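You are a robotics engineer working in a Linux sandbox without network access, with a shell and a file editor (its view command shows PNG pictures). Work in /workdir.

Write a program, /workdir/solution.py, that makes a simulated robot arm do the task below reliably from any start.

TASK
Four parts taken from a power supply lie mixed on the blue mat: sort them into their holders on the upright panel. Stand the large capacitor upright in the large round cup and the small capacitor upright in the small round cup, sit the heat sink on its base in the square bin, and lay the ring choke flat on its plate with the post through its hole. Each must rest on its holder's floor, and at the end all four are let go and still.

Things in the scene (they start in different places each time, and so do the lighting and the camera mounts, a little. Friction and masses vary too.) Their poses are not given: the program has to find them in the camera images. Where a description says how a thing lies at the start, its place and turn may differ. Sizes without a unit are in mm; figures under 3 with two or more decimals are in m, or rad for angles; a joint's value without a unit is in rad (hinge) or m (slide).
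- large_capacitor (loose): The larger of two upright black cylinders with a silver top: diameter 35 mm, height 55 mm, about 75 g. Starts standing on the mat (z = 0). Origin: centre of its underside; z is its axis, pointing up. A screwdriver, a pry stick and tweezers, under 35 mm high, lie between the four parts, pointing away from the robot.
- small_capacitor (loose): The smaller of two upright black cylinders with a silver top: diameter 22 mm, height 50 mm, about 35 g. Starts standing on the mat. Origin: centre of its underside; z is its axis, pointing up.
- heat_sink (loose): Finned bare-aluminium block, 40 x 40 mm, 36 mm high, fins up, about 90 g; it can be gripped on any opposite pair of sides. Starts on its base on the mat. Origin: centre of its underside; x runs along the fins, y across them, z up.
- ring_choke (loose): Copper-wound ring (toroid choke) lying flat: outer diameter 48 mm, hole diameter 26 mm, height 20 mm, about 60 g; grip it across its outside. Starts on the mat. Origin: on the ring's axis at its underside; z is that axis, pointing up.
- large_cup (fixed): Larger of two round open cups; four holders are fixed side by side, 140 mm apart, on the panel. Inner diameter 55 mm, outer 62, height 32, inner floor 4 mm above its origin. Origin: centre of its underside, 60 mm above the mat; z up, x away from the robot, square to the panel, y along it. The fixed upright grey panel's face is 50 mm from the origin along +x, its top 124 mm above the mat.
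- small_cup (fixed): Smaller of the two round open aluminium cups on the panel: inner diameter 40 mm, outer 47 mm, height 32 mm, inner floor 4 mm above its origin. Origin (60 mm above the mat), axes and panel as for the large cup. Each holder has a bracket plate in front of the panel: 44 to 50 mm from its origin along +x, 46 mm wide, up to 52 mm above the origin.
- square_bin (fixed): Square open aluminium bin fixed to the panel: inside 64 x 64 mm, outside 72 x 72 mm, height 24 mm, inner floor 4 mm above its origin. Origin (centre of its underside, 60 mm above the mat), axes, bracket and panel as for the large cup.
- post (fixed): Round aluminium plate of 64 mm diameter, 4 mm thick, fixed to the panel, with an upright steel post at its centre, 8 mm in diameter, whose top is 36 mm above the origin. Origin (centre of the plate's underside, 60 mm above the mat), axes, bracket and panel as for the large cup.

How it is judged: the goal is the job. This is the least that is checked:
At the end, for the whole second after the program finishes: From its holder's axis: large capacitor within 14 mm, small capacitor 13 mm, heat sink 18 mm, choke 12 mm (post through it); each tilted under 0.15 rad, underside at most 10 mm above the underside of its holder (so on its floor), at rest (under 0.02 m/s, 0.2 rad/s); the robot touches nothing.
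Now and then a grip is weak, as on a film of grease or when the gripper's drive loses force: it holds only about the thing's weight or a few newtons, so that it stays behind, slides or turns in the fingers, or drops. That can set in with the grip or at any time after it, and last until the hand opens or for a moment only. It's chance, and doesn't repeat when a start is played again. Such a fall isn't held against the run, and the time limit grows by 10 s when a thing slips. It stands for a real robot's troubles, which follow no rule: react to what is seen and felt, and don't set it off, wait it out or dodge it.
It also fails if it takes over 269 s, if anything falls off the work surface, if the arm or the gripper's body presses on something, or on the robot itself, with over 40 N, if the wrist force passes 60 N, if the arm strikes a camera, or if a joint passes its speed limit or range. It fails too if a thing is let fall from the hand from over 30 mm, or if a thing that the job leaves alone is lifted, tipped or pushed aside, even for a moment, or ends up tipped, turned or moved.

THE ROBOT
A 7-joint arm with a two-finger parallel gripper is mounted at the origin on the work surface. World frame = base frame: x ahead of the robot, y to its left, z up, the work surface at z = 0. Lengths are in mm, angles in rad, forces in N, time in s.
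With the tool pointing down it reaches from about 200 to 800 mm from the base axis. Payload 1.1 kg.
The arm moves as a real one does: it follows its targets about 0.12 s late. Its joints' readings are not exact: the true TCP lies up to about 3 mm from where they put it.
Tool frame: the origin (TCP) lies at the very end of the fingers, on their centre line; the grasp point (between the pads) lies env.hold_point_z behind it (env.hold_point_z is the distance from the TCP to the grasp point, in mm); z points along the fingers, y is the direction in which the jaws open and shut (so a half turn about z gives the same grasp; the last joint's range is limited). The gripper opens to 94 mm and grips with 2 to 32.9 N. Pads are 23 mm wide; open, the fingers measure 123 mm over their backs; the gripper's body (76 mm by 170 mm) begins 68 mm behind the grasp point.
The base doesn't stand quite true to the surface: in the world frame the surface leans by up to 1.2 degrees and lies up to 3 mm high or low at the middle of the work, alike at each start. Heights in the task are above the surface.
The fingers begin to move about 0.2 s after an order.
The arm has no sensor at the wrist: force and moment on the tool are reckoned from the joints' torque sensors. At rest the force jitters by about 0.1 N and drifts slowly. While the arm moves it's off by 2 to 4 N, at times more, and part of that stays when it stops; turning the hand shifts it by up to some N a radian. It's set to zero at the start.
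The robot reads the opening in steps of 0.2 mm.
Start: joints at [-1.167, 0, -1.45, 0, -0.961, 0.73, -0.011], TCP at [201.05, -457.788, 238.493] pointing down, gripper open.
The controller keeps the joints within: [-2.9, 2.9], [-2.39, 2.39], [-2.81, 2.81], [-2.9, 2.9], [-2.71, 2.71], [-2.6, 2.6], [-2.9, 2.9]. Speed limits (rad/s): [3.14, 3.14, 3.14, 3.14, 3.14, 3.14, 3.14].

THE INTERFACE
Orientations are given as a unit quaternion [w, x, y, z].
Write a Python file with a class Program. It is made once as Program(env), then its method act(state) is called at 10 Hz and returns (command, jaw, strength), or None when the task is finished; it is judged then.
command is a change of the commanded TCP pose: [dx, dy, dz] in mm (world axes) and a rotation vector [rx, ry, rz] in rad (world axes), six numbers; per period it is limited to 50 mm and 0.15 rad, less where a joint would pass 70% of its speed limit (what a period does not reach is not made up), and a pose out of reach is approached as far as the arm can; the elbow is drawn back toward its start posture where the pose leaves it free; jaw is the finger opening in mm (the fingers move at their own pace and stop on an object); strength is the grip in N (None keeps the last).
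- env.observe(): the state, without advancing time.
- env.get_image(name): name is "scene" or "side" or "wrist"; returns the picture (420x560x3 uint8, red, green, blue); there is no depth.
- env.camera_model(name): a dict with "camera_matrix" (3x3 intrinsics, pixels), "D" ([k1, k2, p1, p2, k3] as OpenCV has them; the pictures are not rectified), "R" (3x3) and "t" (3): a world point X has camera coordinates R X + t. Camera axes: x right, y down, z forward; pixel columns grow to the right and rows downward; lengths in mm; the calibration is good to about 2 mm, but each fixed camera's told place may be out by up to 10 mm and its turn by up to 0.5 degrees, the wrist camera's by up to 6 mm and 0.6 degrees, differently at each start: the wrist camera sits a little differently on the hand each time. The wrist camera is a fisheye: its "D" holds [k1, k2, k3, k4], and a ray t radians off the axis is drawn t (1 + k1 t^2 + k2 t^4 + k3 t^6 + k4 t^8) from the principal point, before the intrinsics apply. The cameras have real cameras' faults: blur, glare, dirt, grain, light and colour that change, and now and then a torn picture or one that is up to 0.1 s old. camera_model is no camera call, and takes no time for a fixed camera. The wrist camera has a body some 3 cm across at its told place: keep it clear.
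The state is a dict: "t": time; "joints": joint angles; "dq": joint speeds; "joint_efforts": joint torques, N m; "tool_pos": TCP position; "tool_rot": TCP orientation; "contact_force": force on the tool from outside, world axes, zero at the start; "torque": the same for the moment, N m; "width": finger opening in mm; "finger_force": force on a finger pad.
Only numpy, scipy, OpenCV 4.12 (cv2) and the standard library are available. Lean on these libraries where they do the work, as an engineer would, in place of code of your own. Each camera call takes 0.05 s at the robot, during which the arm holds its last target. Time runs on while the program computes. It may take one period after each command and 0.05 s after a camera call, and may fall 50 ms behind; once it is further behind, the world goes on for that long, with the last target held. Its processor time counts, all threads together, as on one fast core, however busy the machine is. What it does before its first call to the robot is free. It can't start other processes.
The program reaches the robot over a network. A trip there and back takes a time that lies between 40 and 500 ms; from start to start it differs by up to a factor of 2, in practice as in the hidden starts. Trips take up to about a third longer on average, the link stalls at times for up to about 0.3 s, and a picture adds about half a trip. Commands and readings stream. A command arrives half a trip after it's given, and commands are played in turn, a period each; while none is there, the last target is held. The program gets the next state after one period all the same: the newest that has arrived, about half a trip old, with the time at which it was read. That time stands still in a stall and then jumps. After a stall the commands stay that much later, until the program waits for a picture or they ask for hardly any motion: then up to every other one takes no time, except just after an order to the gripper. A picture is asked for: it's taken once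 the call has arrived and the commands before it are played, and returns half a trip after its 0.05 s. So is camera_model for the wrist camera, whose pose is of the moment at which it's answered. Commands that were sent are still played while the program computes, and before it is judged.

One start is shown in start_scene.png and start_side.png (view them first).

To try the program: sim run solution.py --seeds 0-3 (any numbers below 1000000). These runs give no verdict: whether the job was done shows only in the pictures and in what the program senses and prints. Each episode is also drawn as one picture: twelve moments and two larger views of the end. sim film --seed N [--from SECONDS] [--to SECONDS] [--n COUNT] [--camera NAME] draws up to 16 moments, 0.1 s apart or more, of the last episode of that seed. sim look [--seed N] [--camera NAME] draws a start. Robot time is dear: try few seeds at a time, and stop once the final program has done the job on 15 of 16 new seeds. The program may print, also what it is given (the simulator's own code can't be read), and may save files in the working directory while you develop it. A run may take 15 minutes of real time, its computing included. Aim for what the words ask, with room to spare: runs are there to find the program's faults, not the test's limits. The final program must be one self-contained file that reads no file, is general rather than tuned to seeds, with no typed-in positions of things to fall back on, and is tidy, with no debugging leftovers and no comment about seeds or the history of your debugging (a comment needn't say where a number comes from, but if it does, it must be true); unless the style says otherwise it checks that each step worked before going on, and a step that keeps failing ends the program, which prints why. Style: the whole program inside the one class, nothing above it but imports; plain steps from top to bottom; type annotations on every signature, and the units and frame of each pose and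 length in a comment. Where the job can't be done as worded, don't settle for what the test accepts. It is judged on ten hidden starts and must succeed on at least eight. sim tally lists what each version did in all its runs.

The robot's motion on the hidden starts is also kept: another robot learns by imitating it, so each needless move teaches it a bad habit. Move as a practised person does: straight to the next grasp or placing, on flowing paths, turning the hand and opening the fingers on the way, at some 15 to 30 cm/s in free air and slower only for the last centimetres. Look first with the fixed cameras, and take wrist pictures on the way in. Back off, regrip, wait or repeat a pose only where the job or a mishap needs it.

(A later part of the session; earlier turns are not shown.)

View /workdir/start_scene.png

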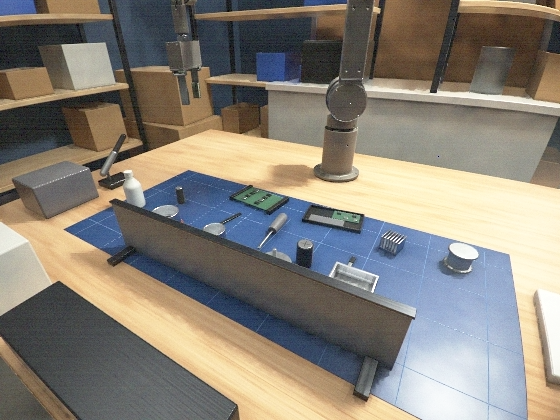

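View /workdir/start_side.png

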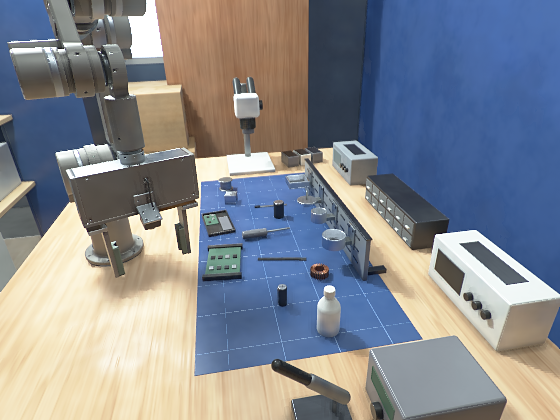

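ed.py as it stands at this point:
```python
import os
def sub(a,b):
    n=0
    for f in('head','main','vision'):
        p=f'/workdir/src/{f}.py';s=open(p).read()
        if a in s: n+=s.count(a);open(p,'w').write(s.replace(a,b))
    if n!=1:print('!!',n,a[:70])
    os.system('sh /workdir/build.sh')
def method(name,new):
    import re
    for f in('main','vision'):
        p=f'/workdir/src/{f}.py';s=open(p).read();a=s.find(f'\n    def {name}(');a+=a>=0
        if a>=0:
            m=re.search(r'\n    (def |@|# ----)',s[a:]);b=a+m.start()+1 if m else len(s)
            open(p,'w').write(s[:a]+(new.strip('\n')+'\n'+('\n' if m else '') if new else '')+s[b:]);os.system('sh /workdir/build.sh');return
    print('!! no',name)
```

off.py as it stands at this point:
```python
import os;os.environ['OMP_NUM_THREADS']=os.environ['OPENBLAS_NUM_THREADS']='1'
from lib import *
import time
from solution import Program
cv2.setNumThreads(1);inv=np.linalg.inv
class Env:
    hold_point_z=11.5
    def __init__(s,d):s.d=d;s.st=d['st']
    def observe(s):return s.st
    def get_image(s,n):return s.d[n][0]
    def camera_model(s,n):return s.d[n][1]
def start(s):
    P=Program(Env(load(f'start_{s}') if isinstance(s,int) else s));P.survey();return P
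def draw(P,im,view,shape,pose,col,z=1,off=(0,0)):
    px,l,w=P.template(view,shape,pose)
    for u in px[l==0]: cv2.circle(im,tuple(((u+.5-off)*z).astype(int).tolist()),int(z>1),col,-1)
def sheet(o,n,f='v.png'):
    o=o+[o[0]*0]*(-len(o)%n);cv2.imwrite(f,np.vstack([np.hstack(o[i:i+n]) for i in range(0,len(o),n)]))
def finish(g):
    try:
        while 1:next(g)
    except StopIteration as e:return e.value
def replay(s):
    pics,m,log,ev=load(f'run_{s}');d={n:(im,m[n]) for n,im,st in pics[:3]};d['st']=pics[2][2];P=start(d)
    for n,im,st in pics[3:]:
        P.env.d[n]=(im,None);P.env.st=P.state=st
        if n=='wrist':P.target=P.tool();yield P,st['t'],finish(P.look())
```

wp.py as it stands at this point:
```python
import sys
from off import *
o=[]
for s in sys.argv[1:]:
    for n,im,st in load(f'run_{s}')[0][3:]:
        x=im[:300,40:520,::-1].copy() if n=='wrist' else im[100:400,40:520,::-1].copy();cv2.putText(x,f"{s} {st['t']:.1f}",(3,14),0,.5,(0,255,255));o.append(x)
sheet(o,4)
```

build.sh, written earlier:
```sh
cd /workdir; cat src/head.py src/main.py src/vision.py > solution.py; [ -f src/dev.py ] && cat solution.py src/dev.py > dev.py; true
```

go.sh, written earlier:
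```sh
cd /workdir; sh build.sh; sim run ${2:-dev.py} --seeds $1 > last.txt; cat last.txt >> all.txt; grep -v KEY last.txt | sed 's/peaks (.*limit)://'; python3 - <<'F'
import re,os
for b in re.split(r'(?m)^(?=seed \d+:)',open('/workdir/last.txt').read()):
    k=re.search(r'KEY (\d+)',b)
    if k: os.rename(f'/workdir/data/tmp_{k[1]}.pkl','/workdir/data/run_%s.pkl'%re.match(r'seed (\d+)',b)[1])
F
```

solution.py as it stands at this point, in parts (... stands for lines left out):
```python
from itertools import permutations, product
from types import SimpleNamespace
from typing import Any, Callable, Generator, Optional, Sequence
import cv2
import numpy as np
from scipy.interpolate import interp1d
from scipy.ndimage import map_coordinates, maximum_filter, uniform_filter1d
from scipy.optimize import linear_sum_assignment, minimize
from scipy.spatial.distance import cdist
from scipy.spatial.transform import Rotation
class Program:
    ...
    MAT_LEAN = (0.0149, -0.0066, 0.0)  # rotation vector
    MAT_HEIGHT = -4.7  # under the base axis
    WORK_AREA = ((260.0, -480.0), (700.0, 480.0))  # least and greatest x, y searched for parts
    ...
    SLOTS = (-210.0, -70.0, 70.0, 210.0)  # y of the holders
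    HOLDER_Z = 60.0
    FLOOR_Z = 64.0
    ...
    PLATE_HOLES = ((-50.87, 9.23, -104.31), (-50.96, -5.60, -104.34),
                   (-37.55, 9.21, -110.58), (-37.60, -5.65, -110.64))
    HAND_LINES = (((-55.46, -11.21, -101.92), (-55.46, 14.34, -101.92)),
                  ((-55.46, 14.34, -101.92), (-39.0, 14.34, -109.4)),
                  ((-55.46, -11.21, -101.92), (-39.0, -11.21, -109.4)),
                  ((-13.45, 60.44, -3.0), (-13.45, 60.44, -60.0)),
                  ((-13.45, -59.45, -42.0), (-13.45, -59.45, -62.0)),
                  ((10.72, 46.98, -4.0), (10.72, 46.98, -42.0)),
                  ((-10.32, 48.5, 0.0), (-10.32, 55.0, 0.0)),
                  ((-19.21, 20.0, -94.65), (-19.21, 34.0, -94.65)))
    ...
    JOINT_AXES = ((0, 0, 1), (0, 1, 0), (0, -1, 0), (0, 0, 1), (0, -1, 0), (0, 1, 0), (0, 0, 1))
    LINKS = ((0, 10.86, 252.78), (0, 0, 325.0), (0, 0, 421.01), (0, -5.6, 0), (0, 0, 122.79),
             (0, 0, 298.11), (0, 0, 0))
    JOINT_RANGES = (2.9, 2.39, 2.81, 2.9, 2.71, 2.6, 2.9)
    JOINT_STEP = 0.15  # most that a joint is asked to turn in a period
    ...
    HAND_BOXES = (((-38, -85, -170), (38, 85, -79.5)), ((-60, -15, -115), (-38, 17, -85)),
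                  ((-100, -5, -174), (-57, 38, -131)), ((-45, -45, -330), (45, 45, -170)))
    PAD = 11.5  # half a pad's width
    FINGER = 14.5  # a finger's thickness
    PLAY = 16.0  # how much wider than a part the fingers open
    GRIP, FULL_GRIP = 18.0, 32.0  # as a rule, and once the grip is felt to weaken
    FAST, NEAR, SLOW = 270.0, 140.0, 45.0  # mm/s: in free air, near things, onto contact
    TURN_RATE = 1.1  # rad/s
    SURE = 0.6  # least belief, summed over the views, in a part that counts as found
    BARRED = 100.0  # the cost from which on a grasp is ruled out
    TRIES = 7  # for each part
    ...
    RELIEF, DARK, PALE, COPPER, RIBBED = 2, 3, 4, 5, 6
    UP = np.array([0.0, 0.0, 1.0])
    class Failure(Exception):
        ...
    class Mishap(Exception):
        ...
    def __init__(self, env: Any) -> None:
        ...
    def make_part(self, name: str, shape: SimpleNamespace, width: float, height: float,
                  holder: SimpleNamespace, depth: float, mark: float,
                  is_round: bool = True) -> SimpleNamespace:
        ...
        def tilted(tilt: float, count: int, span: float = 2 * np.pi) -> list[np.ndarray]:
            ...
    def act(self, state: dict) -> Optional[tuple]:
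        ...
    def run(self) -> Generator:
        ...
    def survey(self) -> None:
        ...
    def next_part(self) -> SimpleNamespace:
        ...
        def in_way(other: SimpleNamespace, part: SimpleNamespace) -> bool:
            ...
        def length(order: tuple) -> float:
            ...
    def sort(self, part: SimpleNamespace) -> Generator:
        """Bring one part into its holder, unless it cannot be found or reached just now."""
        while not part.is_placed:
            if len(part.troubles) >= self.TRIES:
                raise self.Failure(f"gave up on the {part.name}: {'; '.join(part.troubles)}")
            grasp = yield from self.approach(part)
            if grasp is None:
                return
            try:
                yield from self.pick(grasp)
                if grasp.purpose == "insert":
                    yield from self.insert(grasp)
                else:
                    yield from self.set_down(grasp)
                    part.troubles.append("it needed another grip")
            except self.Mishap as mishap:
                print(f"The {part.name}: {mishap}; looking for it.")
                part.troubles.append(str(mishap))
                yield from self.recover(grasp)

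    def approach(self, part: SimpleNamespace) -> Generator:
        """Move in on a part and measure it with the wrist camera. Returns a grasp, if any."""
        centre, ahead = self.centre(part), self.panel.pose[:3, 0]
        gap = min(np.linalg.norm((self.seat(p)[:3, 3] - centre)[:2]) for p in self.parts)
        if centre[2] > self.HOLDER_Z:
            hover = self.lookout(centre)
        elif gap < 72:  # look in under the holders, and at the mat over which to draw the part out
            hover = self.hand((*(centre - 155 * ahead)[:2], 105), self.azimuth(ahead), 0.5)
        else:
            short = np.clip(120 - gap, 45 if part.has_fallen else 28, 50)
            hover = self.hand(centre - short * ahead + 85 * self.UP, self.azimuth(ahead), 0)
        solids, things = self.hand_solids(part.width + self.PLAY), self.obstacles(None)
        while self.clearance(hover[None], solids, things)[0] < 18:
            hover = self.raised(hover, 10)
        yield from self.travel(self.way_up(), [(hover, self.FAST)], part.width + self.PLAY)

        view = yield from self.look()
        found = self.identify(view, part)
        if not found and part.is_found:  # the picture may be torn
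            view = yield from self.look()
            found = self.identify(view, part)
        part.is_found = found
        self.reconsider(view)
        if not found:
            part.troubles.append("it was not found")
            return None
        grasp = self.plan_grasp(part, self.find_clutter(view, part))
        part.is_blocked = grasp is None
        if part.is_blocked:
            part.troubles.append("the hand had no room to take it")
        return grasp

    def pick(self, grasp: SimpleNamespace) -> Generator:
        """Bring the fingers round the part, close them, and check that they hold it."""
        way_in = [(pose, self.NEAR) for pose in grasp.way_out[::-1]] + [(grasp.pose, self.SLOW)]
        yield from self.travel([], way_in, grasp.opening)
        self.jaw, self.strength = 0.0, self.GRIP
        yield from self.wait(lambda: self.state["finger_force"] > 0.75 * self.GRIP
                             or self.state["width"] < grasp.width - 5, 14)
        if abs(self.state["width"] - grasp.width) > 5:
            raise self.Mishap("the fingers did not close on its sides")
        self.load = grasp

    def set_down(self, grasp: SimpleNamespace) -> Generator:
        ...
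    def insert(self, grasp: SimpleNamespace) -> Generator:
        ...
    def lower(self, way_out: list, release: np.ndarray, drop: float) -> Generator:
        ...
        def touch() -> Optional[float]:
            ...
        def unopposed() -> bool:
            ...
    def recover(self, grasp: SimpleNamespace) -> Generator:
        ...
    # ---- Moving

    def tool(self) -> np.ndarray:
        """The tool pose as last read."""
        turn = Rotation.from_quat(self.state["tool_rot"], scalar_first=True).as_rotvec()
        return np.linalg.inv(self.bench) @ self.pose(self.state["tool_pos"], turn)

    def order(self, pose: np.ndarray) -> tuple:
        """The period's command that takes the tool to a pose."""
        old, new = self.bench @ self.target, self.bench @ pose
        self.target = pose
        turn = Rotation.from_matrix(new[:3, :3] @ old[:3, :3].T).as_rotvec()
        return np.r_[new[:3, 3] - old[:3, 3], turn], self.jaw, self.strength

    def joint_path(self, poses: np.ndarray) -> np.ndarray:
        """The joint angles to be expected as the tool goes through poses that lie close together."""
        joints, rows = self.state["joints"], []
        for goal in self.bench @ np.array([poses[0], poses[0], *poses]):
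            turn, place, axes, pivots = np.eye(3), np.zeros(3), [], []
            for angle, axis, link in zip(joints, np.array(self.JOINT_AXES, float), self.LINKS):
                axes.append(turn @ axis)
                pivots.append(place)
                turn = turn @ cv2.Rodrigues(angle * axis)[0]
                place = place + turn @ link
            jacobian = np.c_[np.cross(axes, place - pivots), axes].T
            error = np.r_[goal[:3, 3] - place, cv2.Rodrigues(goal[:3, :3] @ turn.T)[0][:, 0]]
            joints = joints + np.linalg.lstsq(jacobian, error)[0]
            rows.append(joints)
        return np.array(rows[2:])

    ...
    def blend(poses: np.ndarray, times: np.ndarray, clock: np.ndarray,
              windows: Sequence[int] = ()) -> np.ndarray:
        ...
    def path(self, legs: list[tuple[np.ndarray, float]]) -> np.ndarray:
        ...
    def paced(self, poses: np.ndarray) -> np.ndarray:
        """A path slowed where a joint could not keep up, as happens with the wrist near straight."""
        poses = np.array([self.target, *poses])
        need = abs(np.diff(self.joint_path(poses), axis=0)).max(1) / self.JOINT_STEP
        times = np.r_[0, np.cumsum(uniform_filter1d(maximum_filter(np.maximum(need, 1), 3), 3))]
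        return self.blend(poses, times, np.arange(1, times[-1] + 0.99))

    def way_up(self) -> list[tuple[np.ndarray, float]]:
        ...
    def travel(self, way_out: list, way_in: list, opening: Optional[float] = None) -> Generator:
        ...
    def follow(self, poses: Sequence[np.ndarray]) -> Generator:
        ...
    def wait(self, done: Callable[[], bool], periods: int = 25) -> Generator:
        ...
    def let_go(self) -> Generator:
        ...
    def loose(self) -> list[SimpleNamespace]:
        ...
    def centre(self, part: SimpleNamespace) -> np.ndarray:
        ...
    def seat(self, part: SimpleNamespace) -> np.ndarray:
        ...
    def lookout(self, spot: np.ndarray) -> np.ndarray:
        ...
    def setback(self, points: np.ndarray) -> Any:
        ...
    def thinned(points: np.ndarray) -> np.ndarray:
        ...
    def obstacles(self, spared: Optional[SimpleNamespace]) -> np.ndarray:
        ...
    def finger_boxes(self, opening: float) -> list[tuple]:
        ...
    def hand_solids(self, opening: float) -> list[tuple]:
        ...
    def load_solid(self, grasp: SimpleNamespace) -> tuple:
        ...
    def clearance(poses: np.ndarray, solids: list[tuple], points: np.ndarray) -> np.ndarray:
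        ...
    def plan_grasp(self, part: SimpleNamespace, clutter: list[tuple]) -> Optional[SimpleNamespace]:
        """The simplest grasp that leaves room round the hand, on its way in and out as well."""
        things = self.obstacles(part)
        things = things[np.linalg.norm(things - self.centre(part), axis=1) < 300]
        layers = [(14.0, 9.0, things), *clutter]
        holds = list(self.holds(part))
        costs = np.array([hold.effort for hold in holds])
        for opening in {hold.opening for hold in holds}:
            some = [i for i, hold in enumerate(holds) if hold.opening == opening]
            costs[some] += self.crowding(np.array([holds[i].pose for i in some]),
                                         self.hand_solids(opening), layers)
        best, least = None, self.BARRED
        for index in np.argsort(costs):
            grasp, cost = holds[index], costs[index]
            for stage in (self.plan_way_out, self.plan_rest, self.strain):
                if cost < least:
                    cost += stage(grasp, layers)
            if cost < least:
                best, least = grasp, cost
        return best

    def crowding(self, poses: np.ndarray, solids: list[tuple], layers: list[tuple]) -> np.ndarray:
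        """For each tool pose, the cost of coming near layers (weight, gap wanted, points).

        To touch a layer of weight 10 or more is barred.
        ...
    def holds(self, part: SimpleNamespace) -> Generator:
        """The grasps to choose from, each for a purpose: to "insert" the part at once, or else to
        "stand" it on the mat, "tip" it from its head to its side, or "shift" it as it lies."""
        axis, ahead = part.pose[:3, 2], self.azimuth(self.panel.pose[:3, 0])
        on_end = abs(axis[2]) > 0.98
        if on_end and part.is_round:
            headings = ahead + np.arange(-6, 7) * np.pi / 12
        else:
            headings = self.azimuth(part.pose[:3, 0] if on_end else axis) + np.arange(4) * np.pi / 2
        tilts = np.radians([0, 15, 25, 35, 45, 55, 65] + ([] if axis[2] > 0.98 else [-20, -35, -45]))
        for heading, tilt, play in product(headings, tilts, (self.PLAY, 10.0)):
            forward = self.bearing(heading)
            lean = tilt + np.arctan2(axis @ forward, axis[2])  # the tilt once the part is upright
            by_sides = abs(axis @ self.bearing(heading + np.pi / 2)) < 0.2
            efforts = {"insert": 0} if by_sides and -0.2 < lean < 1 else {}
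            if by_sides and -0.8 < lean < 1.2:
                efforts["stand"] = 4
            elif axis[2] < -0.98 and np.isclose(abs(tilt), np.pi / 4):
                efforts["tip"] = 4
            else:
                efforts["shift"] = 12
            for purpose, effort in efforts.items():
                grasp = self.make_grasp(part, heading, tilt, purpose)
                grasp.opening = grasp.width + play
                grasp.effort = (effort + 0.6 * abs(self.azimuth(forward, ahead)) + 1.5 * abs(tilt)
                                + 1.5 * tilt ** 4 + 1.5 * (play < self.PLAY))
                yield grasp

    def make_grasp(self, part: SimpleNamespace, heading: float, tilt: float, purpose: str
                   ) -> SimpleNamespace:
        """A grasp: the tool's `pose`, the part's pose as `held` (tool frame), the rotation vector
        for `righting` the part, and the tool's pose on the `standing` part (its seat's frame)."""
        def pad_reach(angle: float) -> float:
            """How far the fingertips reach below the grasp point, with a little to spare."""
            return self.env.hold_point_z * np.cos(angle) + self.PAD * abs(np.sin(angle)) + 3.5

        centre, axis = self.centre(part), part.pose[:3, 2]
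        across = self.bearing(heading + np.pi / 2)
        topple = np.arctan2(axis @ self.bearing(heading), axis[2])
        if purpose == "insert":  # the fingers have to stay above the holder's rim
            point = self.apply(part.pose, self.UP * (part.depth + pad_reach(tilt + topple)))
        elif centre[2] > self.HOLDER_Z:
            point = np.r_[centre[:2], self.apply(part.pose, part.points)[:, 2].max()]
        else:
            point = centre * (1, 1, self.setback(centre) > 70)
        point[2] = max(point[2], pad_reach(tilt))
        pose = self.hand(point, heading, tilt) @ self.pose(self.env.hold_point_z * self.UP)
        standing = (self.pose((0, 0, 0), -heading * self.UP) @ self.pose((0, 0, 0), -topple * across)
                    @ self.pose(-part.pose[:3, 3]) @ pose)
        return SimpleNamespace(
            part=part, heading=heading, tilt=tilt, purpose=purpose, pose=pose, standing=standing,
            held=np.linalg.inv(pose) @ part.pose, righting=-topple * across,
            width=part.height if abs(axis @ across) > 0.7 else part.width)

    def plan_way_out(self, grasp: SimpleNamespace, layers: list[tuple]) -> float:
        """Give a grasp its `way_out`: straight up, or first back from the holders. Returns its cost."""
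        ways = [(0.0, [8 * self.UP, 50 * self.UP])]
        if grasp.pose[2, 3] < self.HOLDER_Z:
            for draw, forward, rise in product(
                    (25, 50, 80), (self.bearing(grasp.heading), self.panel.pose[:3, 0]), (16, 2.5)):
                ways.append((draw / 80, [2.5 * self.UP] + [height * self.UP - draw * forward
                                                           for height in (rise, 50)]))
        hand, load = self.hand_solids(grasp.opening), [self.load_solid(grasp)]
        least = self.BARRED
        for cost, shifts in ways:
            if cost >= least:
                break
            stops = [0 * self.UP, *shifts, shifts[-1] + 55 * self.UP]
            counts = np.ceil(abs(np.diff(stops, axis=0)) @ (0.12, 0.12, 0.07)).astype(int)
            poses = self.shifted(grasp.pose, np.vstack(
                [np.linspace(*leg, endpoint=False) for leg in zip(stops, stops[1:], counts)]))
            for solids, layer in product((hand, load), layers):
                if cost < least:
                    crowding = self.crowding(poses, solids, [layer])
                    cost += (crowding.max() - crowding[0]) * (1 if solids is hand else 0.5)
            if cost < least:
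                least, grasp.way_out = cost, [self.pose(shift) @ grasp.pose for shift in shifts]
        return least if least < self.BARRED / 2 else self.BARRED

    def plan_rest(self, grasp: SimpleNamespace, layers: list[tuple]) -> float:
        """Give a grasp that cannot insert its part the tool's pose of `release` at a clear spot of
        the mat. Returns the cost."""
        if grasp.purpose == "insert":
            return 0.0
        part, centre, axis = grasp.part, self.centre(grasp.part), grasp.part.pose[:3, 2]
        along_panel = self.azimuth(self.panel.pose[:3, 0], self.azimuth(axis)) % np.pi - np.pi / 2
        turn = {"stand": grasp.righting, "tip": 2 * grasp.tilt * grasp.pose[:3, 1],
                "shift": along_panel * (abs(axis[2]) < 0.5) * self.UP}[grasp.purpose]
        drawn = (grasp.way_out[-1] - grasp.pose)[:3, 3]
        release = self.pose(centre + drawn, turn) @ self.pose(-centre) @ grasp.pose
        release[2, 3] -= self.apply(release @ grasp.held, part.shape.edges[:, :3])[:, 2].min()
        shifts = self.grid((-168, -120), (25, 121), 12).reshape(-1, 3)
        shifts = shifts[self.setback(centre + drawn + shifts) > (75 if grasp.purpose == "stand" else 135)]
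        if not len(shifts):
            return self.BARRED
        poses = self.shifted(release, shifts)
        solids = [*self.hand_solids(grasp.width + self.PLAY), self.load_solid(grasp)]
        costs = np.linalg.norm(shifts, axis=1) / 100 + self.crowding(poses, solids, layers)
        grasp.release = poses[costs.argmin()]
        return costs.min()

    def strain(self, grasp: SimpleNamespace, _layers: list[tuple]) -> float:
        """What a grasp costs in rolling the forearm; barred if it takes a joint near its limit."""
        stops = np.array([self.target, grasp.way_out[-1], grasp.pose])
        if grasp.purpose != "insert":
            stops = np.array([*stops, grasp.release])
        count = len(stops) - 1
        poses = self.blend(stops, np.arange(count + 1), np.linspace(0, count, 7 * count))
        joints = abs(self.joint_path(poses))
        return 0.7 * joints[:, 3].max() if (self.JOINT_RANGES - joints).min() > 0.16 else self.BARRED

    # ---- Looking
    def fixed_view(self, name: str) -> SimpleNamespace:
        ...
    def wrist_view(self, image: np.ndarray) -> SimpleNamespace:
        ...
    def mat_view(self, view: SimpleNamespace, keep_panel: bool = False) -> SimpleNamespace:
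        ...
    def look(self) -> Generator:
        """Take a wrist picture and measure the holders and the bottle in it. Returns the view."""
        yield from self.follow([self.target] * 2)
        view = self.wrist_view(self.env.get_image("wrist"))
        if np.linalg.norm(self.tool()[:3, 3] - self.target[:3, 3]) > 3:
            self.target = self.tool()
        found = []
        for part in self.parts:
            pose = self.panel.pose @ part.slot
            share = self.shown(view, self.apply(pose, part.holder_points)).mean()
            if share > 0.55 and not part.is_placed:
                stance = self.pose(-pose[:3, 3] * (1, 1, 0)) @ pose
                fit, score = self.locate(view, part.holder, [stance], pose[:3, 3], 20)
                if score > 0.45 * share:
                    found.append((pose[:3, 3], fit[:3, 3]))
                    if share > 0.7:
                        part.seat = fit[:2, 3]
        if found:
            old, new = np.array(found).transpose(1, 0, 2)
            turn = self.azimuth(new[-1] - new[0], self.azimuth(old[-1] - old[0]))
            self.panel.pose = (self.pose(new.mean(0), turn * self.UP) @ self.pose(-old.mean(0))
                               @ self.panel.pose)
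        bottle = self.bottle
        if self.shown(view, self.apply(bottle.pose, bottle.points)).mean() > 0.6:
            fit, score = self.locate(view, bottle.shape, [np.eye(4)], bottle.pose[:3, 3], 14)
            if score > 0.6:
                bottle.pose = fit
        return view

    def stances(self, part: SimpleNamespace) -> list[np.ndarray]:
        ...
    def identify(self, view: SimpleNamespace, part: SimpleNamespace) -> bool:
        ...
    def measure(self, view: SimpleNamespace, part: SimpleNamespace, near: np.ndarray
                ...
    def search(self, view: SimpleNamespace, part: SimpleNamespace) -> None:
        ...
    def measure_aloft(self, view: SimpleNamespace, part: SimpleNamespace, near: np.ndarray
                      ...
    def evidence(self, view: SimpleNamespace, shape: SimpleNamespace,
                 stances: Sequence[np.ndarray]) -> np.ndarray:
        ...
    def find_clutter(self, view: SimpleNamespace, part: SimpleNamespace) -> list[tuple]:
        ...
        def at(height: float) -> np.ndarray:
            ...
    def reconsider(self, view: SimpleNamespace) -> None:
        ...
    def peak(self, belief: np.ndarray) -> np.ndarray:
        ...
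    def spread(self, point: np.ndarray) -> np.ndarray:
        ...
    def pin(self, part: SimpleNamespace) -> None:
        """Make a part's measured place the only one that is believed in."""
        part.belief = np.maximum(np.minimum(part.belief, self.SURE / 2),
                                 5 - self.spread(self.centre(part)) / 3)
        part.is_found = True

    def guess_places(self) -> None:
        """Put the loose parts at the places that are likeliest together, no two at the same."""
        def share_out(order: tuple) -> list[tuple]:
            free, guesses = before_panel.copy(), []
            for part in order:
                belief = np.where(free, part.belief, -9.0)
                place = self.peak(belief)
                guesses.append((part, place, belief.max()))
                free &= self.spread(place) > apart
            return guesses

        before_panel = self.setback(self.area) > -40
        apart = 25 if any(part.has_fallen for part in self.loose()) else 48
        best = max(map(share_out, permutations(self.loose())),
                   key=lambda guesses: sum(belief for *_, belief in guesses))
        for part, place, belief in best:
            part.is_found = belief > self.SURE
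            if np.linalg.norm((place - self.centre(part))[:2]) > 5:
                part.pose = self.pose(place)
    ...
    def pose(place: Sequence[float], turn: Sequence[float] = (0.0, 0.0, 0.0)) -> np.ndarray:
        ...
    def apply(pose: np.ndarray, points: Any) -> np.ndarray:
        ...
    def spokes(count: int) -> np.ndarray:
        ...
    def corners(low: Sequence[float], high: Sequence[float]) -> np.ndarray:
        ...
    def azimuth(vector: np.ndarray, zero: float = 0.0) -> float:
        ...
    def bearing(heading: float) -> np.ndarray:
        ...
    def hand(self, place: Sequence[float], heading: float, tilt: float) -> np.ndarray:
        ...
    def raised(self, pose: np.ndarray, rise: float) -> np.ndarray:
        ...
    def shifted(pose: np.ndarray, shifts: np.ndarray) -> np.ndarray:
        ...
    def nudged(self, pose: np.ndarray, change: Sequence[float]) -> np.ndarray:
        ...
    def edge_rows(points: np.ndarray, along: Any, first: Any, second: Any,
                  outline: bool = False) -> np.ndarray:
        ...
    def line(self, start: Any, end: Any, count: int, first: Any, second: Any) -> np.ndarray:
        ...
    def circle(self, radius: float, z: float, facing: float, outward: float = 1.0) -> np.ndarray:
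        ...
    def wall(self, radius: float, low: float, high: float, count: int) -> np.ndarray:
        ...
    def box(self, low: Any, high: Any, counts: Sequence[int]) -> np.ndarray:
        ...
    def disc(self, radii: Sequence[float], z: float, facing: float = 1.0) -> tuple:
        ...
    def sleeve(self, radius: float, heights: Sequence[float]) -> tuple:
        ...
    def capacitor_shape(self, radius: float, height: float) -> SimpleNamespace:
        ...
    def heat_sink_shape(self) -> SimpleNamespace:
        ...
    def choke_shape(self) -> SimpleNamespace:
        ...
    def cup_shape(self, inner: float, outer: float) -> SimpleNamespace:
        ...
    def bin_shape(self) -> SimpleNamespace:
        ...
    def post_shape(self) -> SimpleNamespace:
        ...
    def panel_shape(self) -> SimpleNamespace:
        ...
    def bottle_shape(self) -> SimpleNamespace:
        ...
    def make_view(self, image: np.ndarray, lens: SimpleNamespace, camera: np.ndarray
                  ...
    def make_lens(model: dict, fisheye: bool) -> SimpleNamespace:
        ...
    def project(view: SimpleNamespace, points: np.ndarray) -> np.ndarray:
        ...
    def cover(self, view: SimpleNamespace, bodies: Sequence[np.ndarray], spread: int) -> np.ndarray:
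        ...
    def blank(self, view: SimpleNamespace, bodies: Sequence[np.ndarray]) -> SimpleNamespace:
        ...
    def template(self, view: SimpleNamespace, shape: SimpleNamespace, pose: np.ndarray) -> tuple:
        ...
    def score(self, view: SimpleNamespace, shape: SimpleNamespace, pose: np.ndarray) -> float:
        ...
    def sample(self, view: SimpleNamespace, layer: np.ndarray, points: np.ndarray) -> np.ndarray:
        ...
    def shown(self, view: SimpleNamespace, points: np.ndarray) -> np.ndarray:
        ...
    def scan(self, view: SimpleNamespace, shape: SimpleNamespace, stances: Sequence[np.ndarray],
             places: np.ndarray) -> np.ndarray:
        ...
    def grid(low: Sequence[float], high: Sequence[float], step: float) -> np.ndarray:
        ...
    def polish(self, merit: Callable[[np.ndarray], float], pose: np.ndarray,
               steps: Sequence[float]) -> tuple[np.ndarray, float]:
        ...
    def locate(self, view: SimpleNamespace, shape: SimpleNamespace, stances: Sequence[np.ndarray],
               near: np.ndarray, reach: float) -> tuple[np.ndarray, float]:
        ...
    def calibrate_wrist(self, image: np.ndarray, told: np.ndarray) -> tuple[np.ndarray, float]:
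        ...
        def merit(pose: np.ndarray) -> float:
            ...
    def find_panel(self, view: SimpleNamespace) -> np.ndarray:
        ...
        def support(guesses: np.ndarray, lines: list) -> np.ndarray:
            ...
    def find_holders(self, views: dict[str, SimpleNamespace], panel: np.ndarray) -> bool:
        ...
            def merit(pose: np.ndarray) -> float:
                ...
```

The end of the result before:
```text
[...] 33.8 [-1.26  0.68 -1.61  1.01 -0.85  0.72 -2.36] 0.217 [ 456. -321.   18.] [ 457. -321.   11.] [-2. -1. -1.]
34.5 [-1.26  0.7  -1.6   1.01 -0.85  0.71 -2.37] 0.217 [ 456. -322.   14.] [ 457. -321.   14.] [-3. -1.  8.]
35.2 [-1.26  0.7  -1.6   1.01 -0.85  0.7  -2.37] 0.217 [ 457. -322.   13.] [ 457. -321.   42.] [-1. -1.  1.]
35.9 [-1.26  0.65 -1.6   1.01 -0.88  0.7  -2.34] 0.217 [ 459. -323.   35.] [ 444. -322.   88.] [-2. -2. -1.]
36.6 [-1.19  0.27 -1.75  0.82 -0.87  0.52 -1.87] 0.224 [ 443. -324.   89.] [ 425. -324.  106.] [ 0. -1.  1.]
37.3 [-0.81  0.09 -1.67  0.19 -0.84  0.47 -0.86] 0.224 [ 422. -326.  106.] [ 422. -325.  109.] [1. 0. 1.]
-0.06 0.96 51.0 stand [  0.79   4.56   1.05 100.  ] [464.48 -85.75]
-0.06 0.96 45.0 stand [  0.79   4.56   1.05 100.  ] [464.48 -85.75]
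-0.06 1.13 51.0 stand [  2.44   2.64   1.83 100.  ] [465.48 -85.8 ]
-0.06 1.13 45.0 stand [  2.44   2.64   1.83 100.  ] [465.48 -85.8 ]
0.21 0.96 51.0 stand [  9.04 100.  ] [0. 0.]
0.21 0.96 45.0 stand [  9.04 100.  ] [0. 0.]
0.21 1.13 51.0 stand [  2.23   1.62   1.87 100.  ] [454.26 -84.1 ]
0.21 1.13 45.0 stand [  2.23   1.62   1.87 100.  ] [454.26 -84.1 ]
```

```bash
cd /workdir; python3 - <<'E'
from ed import *
sub('''    def joint_path(self, poses: np.ndarray) -> np.ndarray:
        """The joint angles to be expected as the tool goes through poses that lie close together."""
        joints, rows = self.state["joints"], []
''','''    def joint_path(self, poses: np.ndarray) -> tuple[np.ndarray, float]:
        """The joint angles to be expected as the tool goes through poses that lie close together,
        and the arm's least agility on the way: the Jacobian's smallest singular value (m, rad)."""
        joints, rows, agility = self.state["joints"], [], 1.0
''')
sub("np.cross(axes, place - pivots), axes].T","np.cross(axes, place - pivots) / 1000, axes].T")
sub("""            error = np.r_[goal[:3, 3] - place, cv2.Rodrigues(goal[:3, :3] @ turn.T)[0][:, 0]]
            joints = joints + np.linalg.lstsq(jacobian, error)[0]
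""","""            error = np.append((goal[:3, 3] - place) / 1000, cv2.Rodrigues(goal[:3, :3] @ turn.T)[0])
            step, *_, singular = np.linalg.lstsq(jacobian, error)
            joints, agility = joints + step, min(agility, singular[-1])
""")
sub("return np.array(rows[2:])","return np.array(rows[2:]), agility")
sub("np.diff(self.joint_path(poses), axis=0)","np.diff(self.joint_path(poses)[0], axis=0)")
method('strain','''
    def strain(self, stops: Sequence[np.ndarray]) -> float:
        """What it costs the arm to take the tool from where it is through some poses.

        To come near a joint's limit, or near a straight wrist, is barred.
        """
        times = np.arange(len(stops) + 1)
        joints, agility = self.joint_path(
            self.blend(np.array([self.target, *stops]), times, np.arange(0, times[-1] + 0.1, 0.2)))
        if (self.JOINT_RANGES - abs(joints)).min() < 0.13 or agility < 0.08:
            return self.BARRED
        return 0.4 * abs(joints[:, 3]).max() + 60 * max(0.13 - agility, 0)
''')
sub("""            for stage in (self.plan_way_out, self.plan_rest, self.strain):
                if cost < least:
                    cost += stage(grasp, layers)
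""","""            if cost < least:
                cost += self.strain([self.raised(grasp.pose, 30)])
            if cost < least:
                cost += self.plan_way_out(grasp, layers, least - cost)
            if cost < least:
                cost += self.strain([grasp.way_out[-1], grasp.pose])
            if cost < least and grasp.purpose != "insert":
                cost += self.plan_rest(grasp, layers)
""")
sub('''grasp: SimpleNamespace, layers: list[tuple]) -> float:
        """Give a grasp its `way_out`: straight up, or first back from the holders. Returns its cost."""''','''grasp: SimpleNamespace, layers: list[tuple], budget: float) -> float:
        """Give a grasp its `way_out`: straight up, or first back from the holders.

        Returns its cost, or BARRED if there is none within the budget.
        """''')
sub("""        least = self.BARRED
        for cost, shifts""","""        least = budget = min(budget, self.BARRED / 2)
        for cost, shifts""")
sub("least if least < self.BARRED / 2 else","least if least < budget else")
method('plan_rest','''
    def plan_rest(self, grasp: SimpleNamespace, layers: list[tuple]) -> float:
        """Give a grasp that cannot insert its part the tool's pose of `release` at a clear spot of
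        the mat. Returns the cost."""
        part, centre, axis = grasp.part, self.centre(grasp.part), grasp.part.pose[:3, 2]
        tumble = {"stand": grasp.righting, "tip": 2 * grasp.tilt * grasp.pose[:3, 1],
                  "shift": np.zeros(3)}[grasp.purpose]
        spins = [0, 0.7, -0.7]
        if grasp.purpose == "shift" and abs(axis[2]) < 0.5:  # lay it along the panel
            spins = [self.azimuth(self.panel.pose[:3, 0], self.azimuth(axis)) % np.pi - np.pi / 2]
        drawn = centre + (grasp.way_out[-1] - grasp.pose)[:3, 3]
        shifts = self.grid((-156, -108), (25, 109), 12).reshape(-1, 3)
        shifts = shifts[self.setback(drawn + shifts) > (72 if grasp.purpose == "stand" else 135)]
        solids = [*self.hand_solids(grasp.width + self.PLAY), self.load_solid(grasp)]
        least = self.BARRED
        for spin in spins:
            if abs(spin) < least and len(shifts):
                release = (self.pose(drawn, spin * self.UP) @ self.pose((0, 0, 0), tumble)
                           @ self.pose(-centre) @ grasp.pose)
                release[2, 3] -= self.apply(release @ grasp.held, part.shape.edges[:, :3])[:, 2].min()
                poses = self.shifted(release, shifts)
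                costs = np.linalg.norm(shifts, axis=1) / 100 + self.crowding(poses, solids, layers)
                release = poses[costs.argmin()]
                cost = costs.min() + abs(spin) + self.strain([grasp.way_out[-1], release])
                if cost < least:
                    least, grasp.release = cost, release
        return least
''')
sub("""            for purpose, effort in efforts.items():
                grasp = self.make_grasp(part, heading, tilt, purpose)
""","""            for (purpose, effort), high in product(efforts.items(), (False, True)):
                if high and (axis[2] < 0.98 or purpose != "insert"):
                    continue
                grasp = self.make_grasp(part, heading, tilt, purpose, high)
""")
sub("+ 1.5 * (play < self.PLAY))","+ 1.5 * (play < self.PLAY) + 2 * high)")
sub('''tilt: float, purpose: str
                   ) -> SimpleNamespace:''','''tilt: float, purpose: str,
                   high: bool) -> SimpleNamespace:''')
sub('''(its seat's frame)."""''','''(its seat's frame).

        A `high` grasp takes only the part's top, which lifts the hand over what stands near.
        """''')
sub("""            point = self.apply(part.pose, self.UP * (part.depth + pad_reach(tilt + topple)))
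""","""            free = part.height - 12 if high else part.depth
            point = self.apply(part.pose, self.UP * (free + pad_reach(tilt + topple)))
""")
sub("(14.0, 9.0, things)","(14.0, 8.0, things)")
sub("        self.reconsider(view)\n","        self.reconsider(view)\n") 
sub("""            part.is_found = belief > self.SURE
""","""            part.is_found = belief > self.SURE
""")
sub("""        part.is_found = True
""","""        part.is_found = True
        for other in self.loose():
            if other is not part and not part.has_fallen:
                other.belief[self.spread(self.centre(part)) < 40] = -0.5
""")
E
cat > mc.py <<'E'
from off import *
import sys
rng=np.random.default_rng(int(sys.argv[1]));P=start(4);st0=load('survey_4')[0][10][1];p=P.parts[int(sys.argv[1])%4];out=[]
for q in P.parts:q.pose=P.pose((300,450,0))
slots=[q.slot for q in P.parts]
for n in range(30):
    for q,i in zip(P.parts,rng.permutation(4)):q.slot=slots[i]
    while 1:
        P.panel.pose=P.pose((rng.uniform(535,655),rng.uniform(-110,110),0),(0,0,rng.uniform(-.1,.1)));sb=rng.uniform(0,65);y=rng.uniform(-260,260)
        p.pose=P.panel.pose@P.pose((-sb,y,0),(0,0,rng.uniform(0,1.57)))
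        if p.pose[0,3]<580:break
    a=P.panel.pose[:3,0];P.state=dict(st0);P.target=P.hand((*(P.centre(p)-155*a)[:2],105),P.azimuth(a),.5)
    P.state['joints']=np.array([0,0,-1.6,0,-.85,.6,0]);J,ag=P.joint_path(P.blend(np.array([P.hand((500,0,190),0,0),P.target]),np.arange(2),np.linspace(0,1,15)));P.state['joints']=J[-1]
    t=time.time();g=P.plan_grasp(p,[]);dy=min((y-q.slot[1,3] for q in P.parts),key=abs);h=min(P.parts,key=lambda q:abs(y-q.slot[1,3])).name[0]
    out.append((g.purpose[0]+'%d'%np.degrees(g.tilt) if g else 'NONE(x%d sb%d dy%d %s)'%(p.pose[0,3],sb,dy,h),time.time()-t,ag))
print(p.name,' '.join(o[0] for o in out),'t %.1f max %.1f hover ag %.2f'%(np.mean([o[1] for o in out]),max(o[1] for o in out),min(o[2] for o in out)))
E
for i in 0 1 2 3; do python3 mc.py $i & done; wait
```

```text
heat sink s55 s45 i0 i35 i0 i35 i14 i0 s45 i25 NONE(x566 sb6 dy40 l) NONE(x519 sb26 dy15 h) i14 i0 i14 NONE(x521 sb15 dy17 r) i14 i0 i14 i0 i25 i14 i25 i55 i25 i0 i14 i14 NONE(x562 sb7 dy20 s) i14 t 0.1 max 0.3 hover ag 0.10
ring choke i0 i14 i14 i25 i35 i14 i0 i0 i25 i35 i25 i14 NONE(x535 sb2 dy-42 h) i25 i55 i14 i14 i55 i14 i14 i25 i25 i0 i14 i14 i14 i35 i35 i14 i25 t 0.3 max 1.0 hover ag 0.10
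small capacitor s55 s55 i0 s55 i0 s55 NONE(x560 sb2 dy-36 s) i0 i0 s35 i14 i0 s45 i0 i0 i0 i0 s25 i0 i0 s35 i25 i0 s35 s45 s55 s45 s25 i0 i0 t 0.3 max 0.8 hover ag 0.10
large capacitor i14 i0 i14 i14 i0 i0 i0 i0 i14 s55 i0 i14 i0 i0 i35 i0 i0 i0 i0 i0 i14 i0 i25 i14 i14 s65 i0 i0 i0 i0 t 0.4 max 1.2 hover ag 0.10
```

```bash
cd /workdir; python3 - <<'E'
s=open('mc.py').read().replace("    out.append(","""    if not g:
        L=[(14,8,P.obstacles(p))];o=[]
        for k in P.holds(p):
            c=[P.crowding(k.pose[None],P.hand_solids(k.opening),L)[0]]
            if c[0]<100 and k.opening-k.width<12:
                J,ag2=P.joint_path(P.blend(np.array([P.target,P.raised(k.pose,30)]),np.arange(2),np.linspace(0,1,16)))
                c.append(P.plan_way_out(k,L,50));o.append('(%.2f %.2f %s ag%.2f j%.2f)'%(k.heading,k.tilt,np.round(c),ag2,(P.JOINT_RANGES-abs(J)).min()))
        print(p.name,*o)
    out.append(""");open('mc2.py','w').write(s)
E
for i in 0 2 3 7; do python3 mc2.py $i | grep -v ' hover' & done; wait
```

```text
heat sink
heat sink (6.05 0.79 [8. 2.] ag0.08 j0.33) (6.05 0.96 [3. 2.] ag0.05 j0.13) (6.05 1.13 [0. 1.] ag0.03 j-0.03)
heat sink (6.23 0.79 [  6. 100.] ag0.06 j0.38) (6.23 0.96 [0. 1.] ag0.03 j0.18) (6.23 1.13 [0. 1.] ag0.03 j0.05)
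heat sink
heat sink (0.53 0.96 [5. 6.] ag0.09 j0.19) (0.53 1.13 [0. 1.] ag0.08 j0.07)
heat sink
heat sink (0.16 0.79 [2. 2.] ag0.07 j0.53) (0.16 0.96 [0. 1.] ag0.05 j0.37) (0.16 1.13 [0. 1.] ag0.06 j0.14)
ring choke (0.08 0.96 [  6. 100.] ag0.04 j0.21) (0.08 0.96 [  6. 100.] ag0.04 j0.21) (0.08 1.13 [0. 1.] ag0.04 j0.09) (0.34 1.13 [2. 3.] ag0.01 j0.22)
small capacitor (-0.77 1.13 [10.  1.] ag0.08 j0.21) (-0.51 1.13 [0. 1.] ag0.05 j0.13) (-0.25 0.96 [3. 4.] ag0.02 j0.18) (-0.25 1.13 [0. 1.] ag0.01 j-0.04) (0.01 0.96 [4. 1.] ag0.04 j0.26) (0.01 1.13 [0. 1.] ag0.04 j0.13)
```

```bash
cd /workdir; python3 - <<'E'
from ed import *
sub("""        if (self.JOINT_RANGES - abs(joints)).min() < 0.13 or agility < 0.08:
            return self.BARRED
        return 0.4 * abs(joints[:, 3]).max() + 60 * max(0.13 - agility, 0)
""","""        roll = abs(joints[:, 3]).max()
        if (self.JOINT_RANGES - abs(joints)).min() < 0.13 or agility < min(0.03 + 0.03 * roll, 0.08):
            return self.BARRED
        return 0.4 * roll + 1500 * max(0.13 - agility, 0) ** 2
""")
sub("To come near a joint's limit, or near a straight wrist, is barred.","To come near a joint's limit is barred, as is rolling the forearm with the wrist straight.")
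sub("""        if np.linalg.norm(self.tool()[:3, 3] - self.target[:3, 3]) > 3:
            self.target = self.tool()
""","""        self.catch_up()
""")
sub("    def order(self",'''    def catch_up(self) -> None:
        """With the arm at rest, go on from where it is if it has fallen short of the commands."""
        lag = self.target - self.tool()
        if np.linalg.norm(lag[:3, 3]) > 3 or abs(lag[:3, :3]).max() > 0.025:
            self.target = self.tool()

    def order(self''')
sub("""        yield from self.travel([], way_in, grasp.opening)
""","""        if self.strain([grasp.way_out[-1]]) > 4:  # with the wrist near straight, motion gets lost
            yield from self.travel([], way_in[:1], grasp.opening)
            yield from self.wait(lambda: abs(self.state["dq"]).max() < 0.04)
            self.catch_up()
        yield from self.travel([], way_in, grasp.opening)
""")
sub("""            if len(part.troubles) >= self.TRIES:
""","""            if len(part.troubles) >= self.TRIES or all(p.is_blocked for p in self.loose()):
""")
sub("""                yield from self.recover(grasp)
""","""                yield from self.recover(grasp)
            for other in self.parts:
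                other.is_blocked = False
""")
E
for i in 0 1 2 3; do python3 mc.py $i | sed 's/ i[0-9]*//g' & done; wait
cat > src/inject.py <<'E'

Dev=Program
class Program(Dev):
    """test only: drop each listed part once by opening the fingers for a moment"""
    todo=None
    def act(s,st):
        r=super().act(st)
        if s.todo is None: s.todo=eval(open('drops.txt').read());s.n=0
        if r and s.load and s.load.part.name[0] in s.todo:
            s.n+=1;k=s.todo[s.load.part.name[0]]
            if s.n>=k: r=(r[0],s.load.width+2,r[2])
            if s.n>=k+1: del s.todo[s.load.part.name[0]];s.n=0;s.say('DROP')
        return r
E
echo 'cat dev.py src/inject.py > inj.py' >> build.sh; echo "dict(l=8,s=9,h=10,r=10)" > drops.txt; sh go.sh 13 | cut -c1-150;  sh go.sh 5,7 inj.py | cut -c1-150; python3 wp.py 5
```

```text
heat sink s55 s45 s45 NONE(x566 sb6 dy40 l) NONE(x519 sb26 dy15 h) NONE(x521 sb15 dy17 r) NONE(x562 sb7 dy20 s) t 0.1 max 0.3 hover ag 0.10
ring choke NONE(x535 sb2 dy-42 h) t 0.2 max 0.8 hover ag 0.10
small capacitor s55 s55 s55 s55 NONE(x560 sb2 dy-36 s) s35 s45 s25 s35 s35 s45 s55 s45 s25 t 0.2 max 0.6 hover ag 0.10
large capacitor s55 s55 t 0.4 max 1.4 hover ag 0.10
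seed 13: ran (41.74 s, 3.7 s of it while the program computed)
   {'wrist_N': 20.93, 'joint_speed': 0.45}
  printed:
    2.7 survey [582.67 -73.14] [('r', [472, 252], 2.0), ('l', [572, -68], 1.0), ('s', [488, 16], 1.9), ('h', [544, -196], 0.5)]
    7.5 measure ring choke [474.38 254.91   0.  ] axis [0. 0. 1.] score 1.70
    7.5 pick head -0.05 tilt 0.00 open 64 out [ 0.  0. 50.] 
    14.5 lower None
    The ring choke: the holder's floor was not felt where it should be; looking for it.
    14.5 recover [598.52 136.01  65.45] 47.61600000000001
    17.2 aloft [-1.44 -1.3   0.  ] axis [0. 0. 1.] score 2.02
    17.2 aloft [-5.83  2.98  0.  ] axis [0. 0. 1.] score 0.37
    17.2 measure ring choke [622.83 103.55   0.  ] axis [0. 0. 1.] score 0.39
    17.2 recovered True [595.68 135.47  64.  ] 4.791742838903618
    19.2 measure small capacitor [491.83  13.12   0.  ] axis [0. 0. 1.] score 1.45
    19.2 measure large capacitor [486.65  13.4    0.  ] axis [0. 0. 1.] score 0.35
    19.2 pick head -0.05 tilt 0.00 open 38 out [ 0.  0. 50.] 
    25.6 lower 5.8
    The small capacitor: the holder's floor was not felt where it should be; looking for it.
    25.6 recover [ 586.35 -144.31  101.23] 21.080000000000002
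    28.2 aloft [-10.49   5.82   0.  ] axis [0. 0. 1.] score 0.48
    28.2 aloft [ 2.68 -1.21  0.  ] axis [0. 0. 1.] score 1.71
    28.2 aloft [-16.76   2.65   0.  ] axis [0. 0. 1.] score 0.44
    28.2 measure small capacitor [ 614.13 -149.99    0.  ] axis [0. 0. 1.] score 0.80
    28.2 recovered True [ 585.63 -145.39   64.  ] 4.28506551347707
    30.2 measure heat sink [ 548.81 -190.37    0.  ] axis [0. 0. 1.] score 1.98
    31.9 measure heat sink [ 547.93 -190.8     0.  ] axis [0. 0. 1.] score 1.97
    33.5 measure heat sink [ 547.59 -190.44    0.  ] axis [0. 0. 1.] score 1.97
    35.1 measure heat sink [ 546.82 -190.5     0.  ] axis [0. 0. 1.] score 1.99
    36.7 measure heat sink [ 548.18 -191.14    0.  ] axis [0. 0. 1.] score 1.97
    38.3 measure heat sink [ 550.16 -192.05    0.  ] axis [0. 0. 1.] score 1.98
    40.0 measure heat sink [ 547.96 -190.78    0.  ] axis [0. 0. 1.] score 1.95
    Stopped: gave up on the heat sink: the hand had no room to take it; the hand had no room to take it; the hand had no room to take it; the hand had
seed 13 drawn, picture: /workdir/pics/film_48_13.png
1 run
seed 5: ran (95.77 s, 6.12 s of it while the program computed)
   {'wrist_N': 18.13, 'joint_speed': 0.46}
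  printed:
    2.4 survey [645.25  27.74] [('r', [428, -136], 2.2), ('l', [480, 140], 2.1), ('s', [444, 276], 1.5), ('h', [560, -336], 1.6)]
    5.9 measure heat sink [ 562.19 -332.76    0.  ] axis [0. 0. 1.] score 2.18
    5.9 pick head 5.93 tilt 0.00 open 56 out [ 0.  0. 50.] 
    8.9 DROP
    The heat sink: it slipped out of the fingers; looking for it.
    9.7 recover [ 633.3  -190.62  143.58] 26.288000000000004
    11.6 aloft [-0.17 -5.75  0.  ] axis [0. 0. 1.] score 0.48
    11.6 aloft [-11.92  -7.89   0.  ] axis [0. 0. 1.] score 0.89
    11.6 measure heat sink [ 646.49 -192.93   20.  ] axis [ 1.   -0.04  0.  ] score 0.33
    11.6 recovered False [ 604. -292.    0.] 1.0548035860061646
    15.8 measure heat sink [ 606.26 -301.02    0.  ] axis [0. 0. 1.] score 1.46
    15.8 pick head 6.12 tilt 0.00 open 56 out [ 0.  0. 50.] 
    20.3 lower 1.4
    23.4 measure ring choke [ 427.15 -135.57    0.  ] axis [0. 0. 1.] score 1.87
    23.4 pick head -0.05 tilt 0.00 open 64 out [ 0.  0. 50.] 
    26.4 DROP
    The ring choke: it slipped out of the fingers; looking for it.
    27.2 recover [549.99  11.53 106.99] 37.448
    29.2 aloft [-8.34  0.19  0.  ] axis [0. 0. 1.] score 0.36
    29.2 aloft [-7.18 -7.23  0.  ] axis [0. 0. 1.] score 0.45
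    29.2 aloft [ 1.81 -1.45  0.  ] axis [0. 0. 1.] score 0.60
    29.2 measure ring choke [544.45  -7.01   0.  ] axis [0. 0. 1.] score 2.01
    29.2 recovered False [544.45  -7.01   0.  ] 4.637701544504801
    30.9 measure ring choke [545.37  -6.04   0.  ] axis [0. 0. 1.] score 1.71
    30.9 pick head 0.48 tilt 0.26 open 64 out [ 0.  0. 50.] 
    35.9 lower 0.9
    39.0 measure large capacitor [478.84 141.95   0.  ] axis [0. 0. 1.] score 1.46
    39.0 measure small capacitor [472.   145.44   0.  ] axis [0. 0. 1.] score 0.62
    39.0 pick head -0.04 tilt 0.00 open 51 out [ 0.  0. 50.] 
    41.9 DROP
    The large capacitor: it slipped out of the fingers; looking for it.
    42.7 recover [592.36 207.07 144.7 ] 22.816
    44.3 aloft [-3.46 -9.15  0.  ] axis [0. 0. 1.] score 0.85
    44.3 measure large capacitor [604.11 248.89  17.5 ] axis [-0.63 -0.78  0.  ] score 1.52
    44.3 recovered False [588. 228.   0.] 1.9333245515823365
    47.9 measure large capacitor [572.36 206.93  17.5 ] axis [0.6 0.8 0. ] score 1.27
    47.9 measure small capacitor [586.87 244.62   0.  ] axis [0. 0. 1.] score 0.49
    47.9 pick head 5.63 tilt 0.44 open 71 out [-20.  15.  50.] ('shift', array([513.93, 243.73,   8.36]))
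    52.8 lower 1.3
    55.5 measure large capacitor [510.5  271.96  17.5 ] axis [-0.03 -1.    0.  ] score 1.64
    55.5 measure small capacitor [476.81 216.2    0.  ] axis [0. 0. 1.] score 0.20
    55.5 pick head -1.60 tilt -0.61 open 51 out [ 0.  0. 50.] 
    62.9 lower 2.0
    66.2 measure small capacitor [443.59 275.26   0.  ] axis [0. 0. 1.] score 1.39
    66.2 pick head -0.04 tilt 0.00 open 38 out [ 0.  0. 50.] 
    69.1 DROP
    The small capacitor: it slipped out of the fingers; looking for it.
    69.9 recover [531.38 132.64 120.46] 11.408
    71.9 aloft [-15.28  12.86   0.  ] axis [0. 0. 1.] score 0.18
    71.9 measure small capacitor [583.81 176.81  11.  ] axis [-1.   -0.09  0.  ] score 1.45
    71.9 recovered False [560. 172.   0.] 2.20226343870163
    75.5 measure small capacitor [584.63 176.88  11.  ] axis [-1.   -0.08  0.  ] score 1.40
    75.5 pick head 0.08 tilt 0.00 open 38 out [ 0.  0. 50.] ('shift', array([511.71, 174.84,   3.5 ]))
    80.9 lower 1.1
    84.6 measure small capacitor [512.02 148.05  11.  ] axis [0.02 1.   0.  ] score 1.53
    84.6 pick head 1.55 tilt -0.61 open 38 out [ 0.  0. 50.] 
    92.5 lower -0.3
    All four parts are in their holders.
seed 7: ran (95.73 s, 5.69 s of it while the program computed)
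   {'wrist_N': 17.88, 'joint_speed': 0.47}
  printed:
    2.2 survey [637.15  17.82] [('r', [356, 344], 1.5), ('l', [564, -176], 2.2), ('s', [436, 128], 1.8), ('h', [408, -152], 1.8)]
    5.6 measure large capacitor [ 569.86 -181.31    0.  ] axis [0. 0. 1.] score 1.46
    5.6 measure small capacitor [ 567.73 -175.88    0.  ] axis [0. 0. 1.] score 0.68
    5.6 pick head -0.05 tilt 0.00 open 51 out [-25.   1.  50.] 
    9.0 DROP
    The large capacitor: it slipped out of the fingers; looking for it.
    9.8 recover [ 565.18 -106.18  133.49] 19.84
    11.8 aloft [-10.5  -10.83   0.  ] axis [0. 0. 1.] score 0.46
    11.8 aloft [-9.53 -7.61  0.  ] axis [0. 0. 1.] score 0.97
    11.8 aloft [-14.41  14.75   0.  ] axis [0. 0. 1.] score 0.45
    11.8 measure large capacitor [ 548.38 -109.61   17.5 ] axis [-0.01 -1.    0.  ] score 0.57
    11.8 recovered False [ 556. -220.    0.] 1.9696327487220109
    15.8 measure large capacitor [ 560.09 -247.53   17.5 ] axis [-0.06  1.    0.  ] score 1.28
    15.8 measure small capacitor [ 560.25 -235.11    0.  ] axis [0. 0. 1.] score 0.20
    15.8 pick head 6.35 tilt 0.26 open 71 out [ 0.  0. 50.] ('shift', array([ 501.33, -148.25,    6.48]))
    20.2 lower 1.4
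    22.8 measure large capacitor [ 499.11 -178.01   17.5 ] axis [0.04 1.   0.  ] score 1.22
    22.8 measure small capacitor [ 516.23 -133.58    0.  ] axis [0. 0. 1.] score 0.34
    22.8 pick head 1.53 tilt -0.61 open 51 out [ 0.  0. 50.] 
    31.0 lower 0.1
    34.9 measure ring choke [361.96 339.54   0.  ] axis [0. 0. 1.] score 1.19
    34.9 pick head -0.06 tilt 0.00 open 64 out [ 0.  0. 50.] 
    38.0 DROP
    The ring choke: it slipped out of the fingers; looking for it.
    38.8 recover [541.18 260.07 110.45] 34.224000000000004
    40.8 measure ring choke [506.8  291.84   0.  ] axis [0. 0. 1.] score 1.28
    40.8 recovered False [506.8  291.84   0.  ] 4.5982353538674445
    42.4 measure ring choke [507.56 290.98   0.  ] axis [0. 0. 1.] score 1.19
    42.4 pick head -0.06 tilt 0.00 open 64 out [ 0.  0. 50.] 
    48.3 lower 0.8
    51.5 measure small capacitor [439.53 121.19   0.  ] axis [0. 0. 1.] score 1.49
    51.5 pick head -0.06 tilt 0.00 open 38 out [ 0.  0. 50.] 
    54.4 DROP
    The small capacitor: it slipped out of the fingers; looking for it.
    55.2 recover [563.18  10.31 133.21] 4.96
    57.1 aloft [-15.1   12.11   0.  ] axis [0. 0. 1.] score 0.67
    57.1 aloft [-16. -16.   0.] axis [0. 0. 1.] score 0.00
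    57.1 measure small capacitor [593.59  55.53  11.  ] axis [-0.99 -0.16  0.  ] score 1.14
    57.1 recovered False [568.  52.   0.] 1.4262416124343873
    60.5 measure small capacitor [594.22  54.11  11.  ] axis [-0.99 -0.17  0.  ] score 1.12
    60.5 pick head 0.17 tilt 0.26 open 38 out [ 0.  0. 50.] ('shift', array([509.74, 124.9 ,   6.48]))
    65.7 lower 1.1
    69.3 measure small capacitor [509.03  94.32  11.  ] axis [0.04 1.   0.  ] score 1.14
    69.3 pick head 1.53 tilt -0.61 open 38 out [ 0.  0. 50.] 
    77.0 lower -0.8
    80.6 measure heat sink [ 408.75 -155.56    0.  ] axis [0. 0. 1.] score 2.17
    80.6 pick head 0.24 tilt 0.00 open 56 out [ 0.  0. 50.] 
    83.7 DROP
    The heat sink: it slipped out of the fingers; looking for it.
    84.5 recover [ 596.41 -191.33  141.53] 24.800000000000004
    86.4 aloft [ 8.29 14.39  0.  ] axis [0. 0. 1.] score 0.45
    86.4 measure heat sink [ 559.73 -162.33    0.  ] axis [0. 0. 1.] score 1.39
    86.4 recovered False [ 559.73 -162.33    0.  ] 4.434278014423012
    88.2 measure heat sink [ 545.86 -161.37    0.  ] axis [0. 0. 1.] score 1.79
    88.2 pick head 0.08 tilt 0.00 open 56 out [ 0.  0. 50.] 
    92.7 lower 0.9
    All four parts are in their holders.
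seed 5 drawn, picture: /workdir/pics/film_50_5.png
seed 7 drawn, picture: /workdir/pics/film_50_7.png
2 run
```

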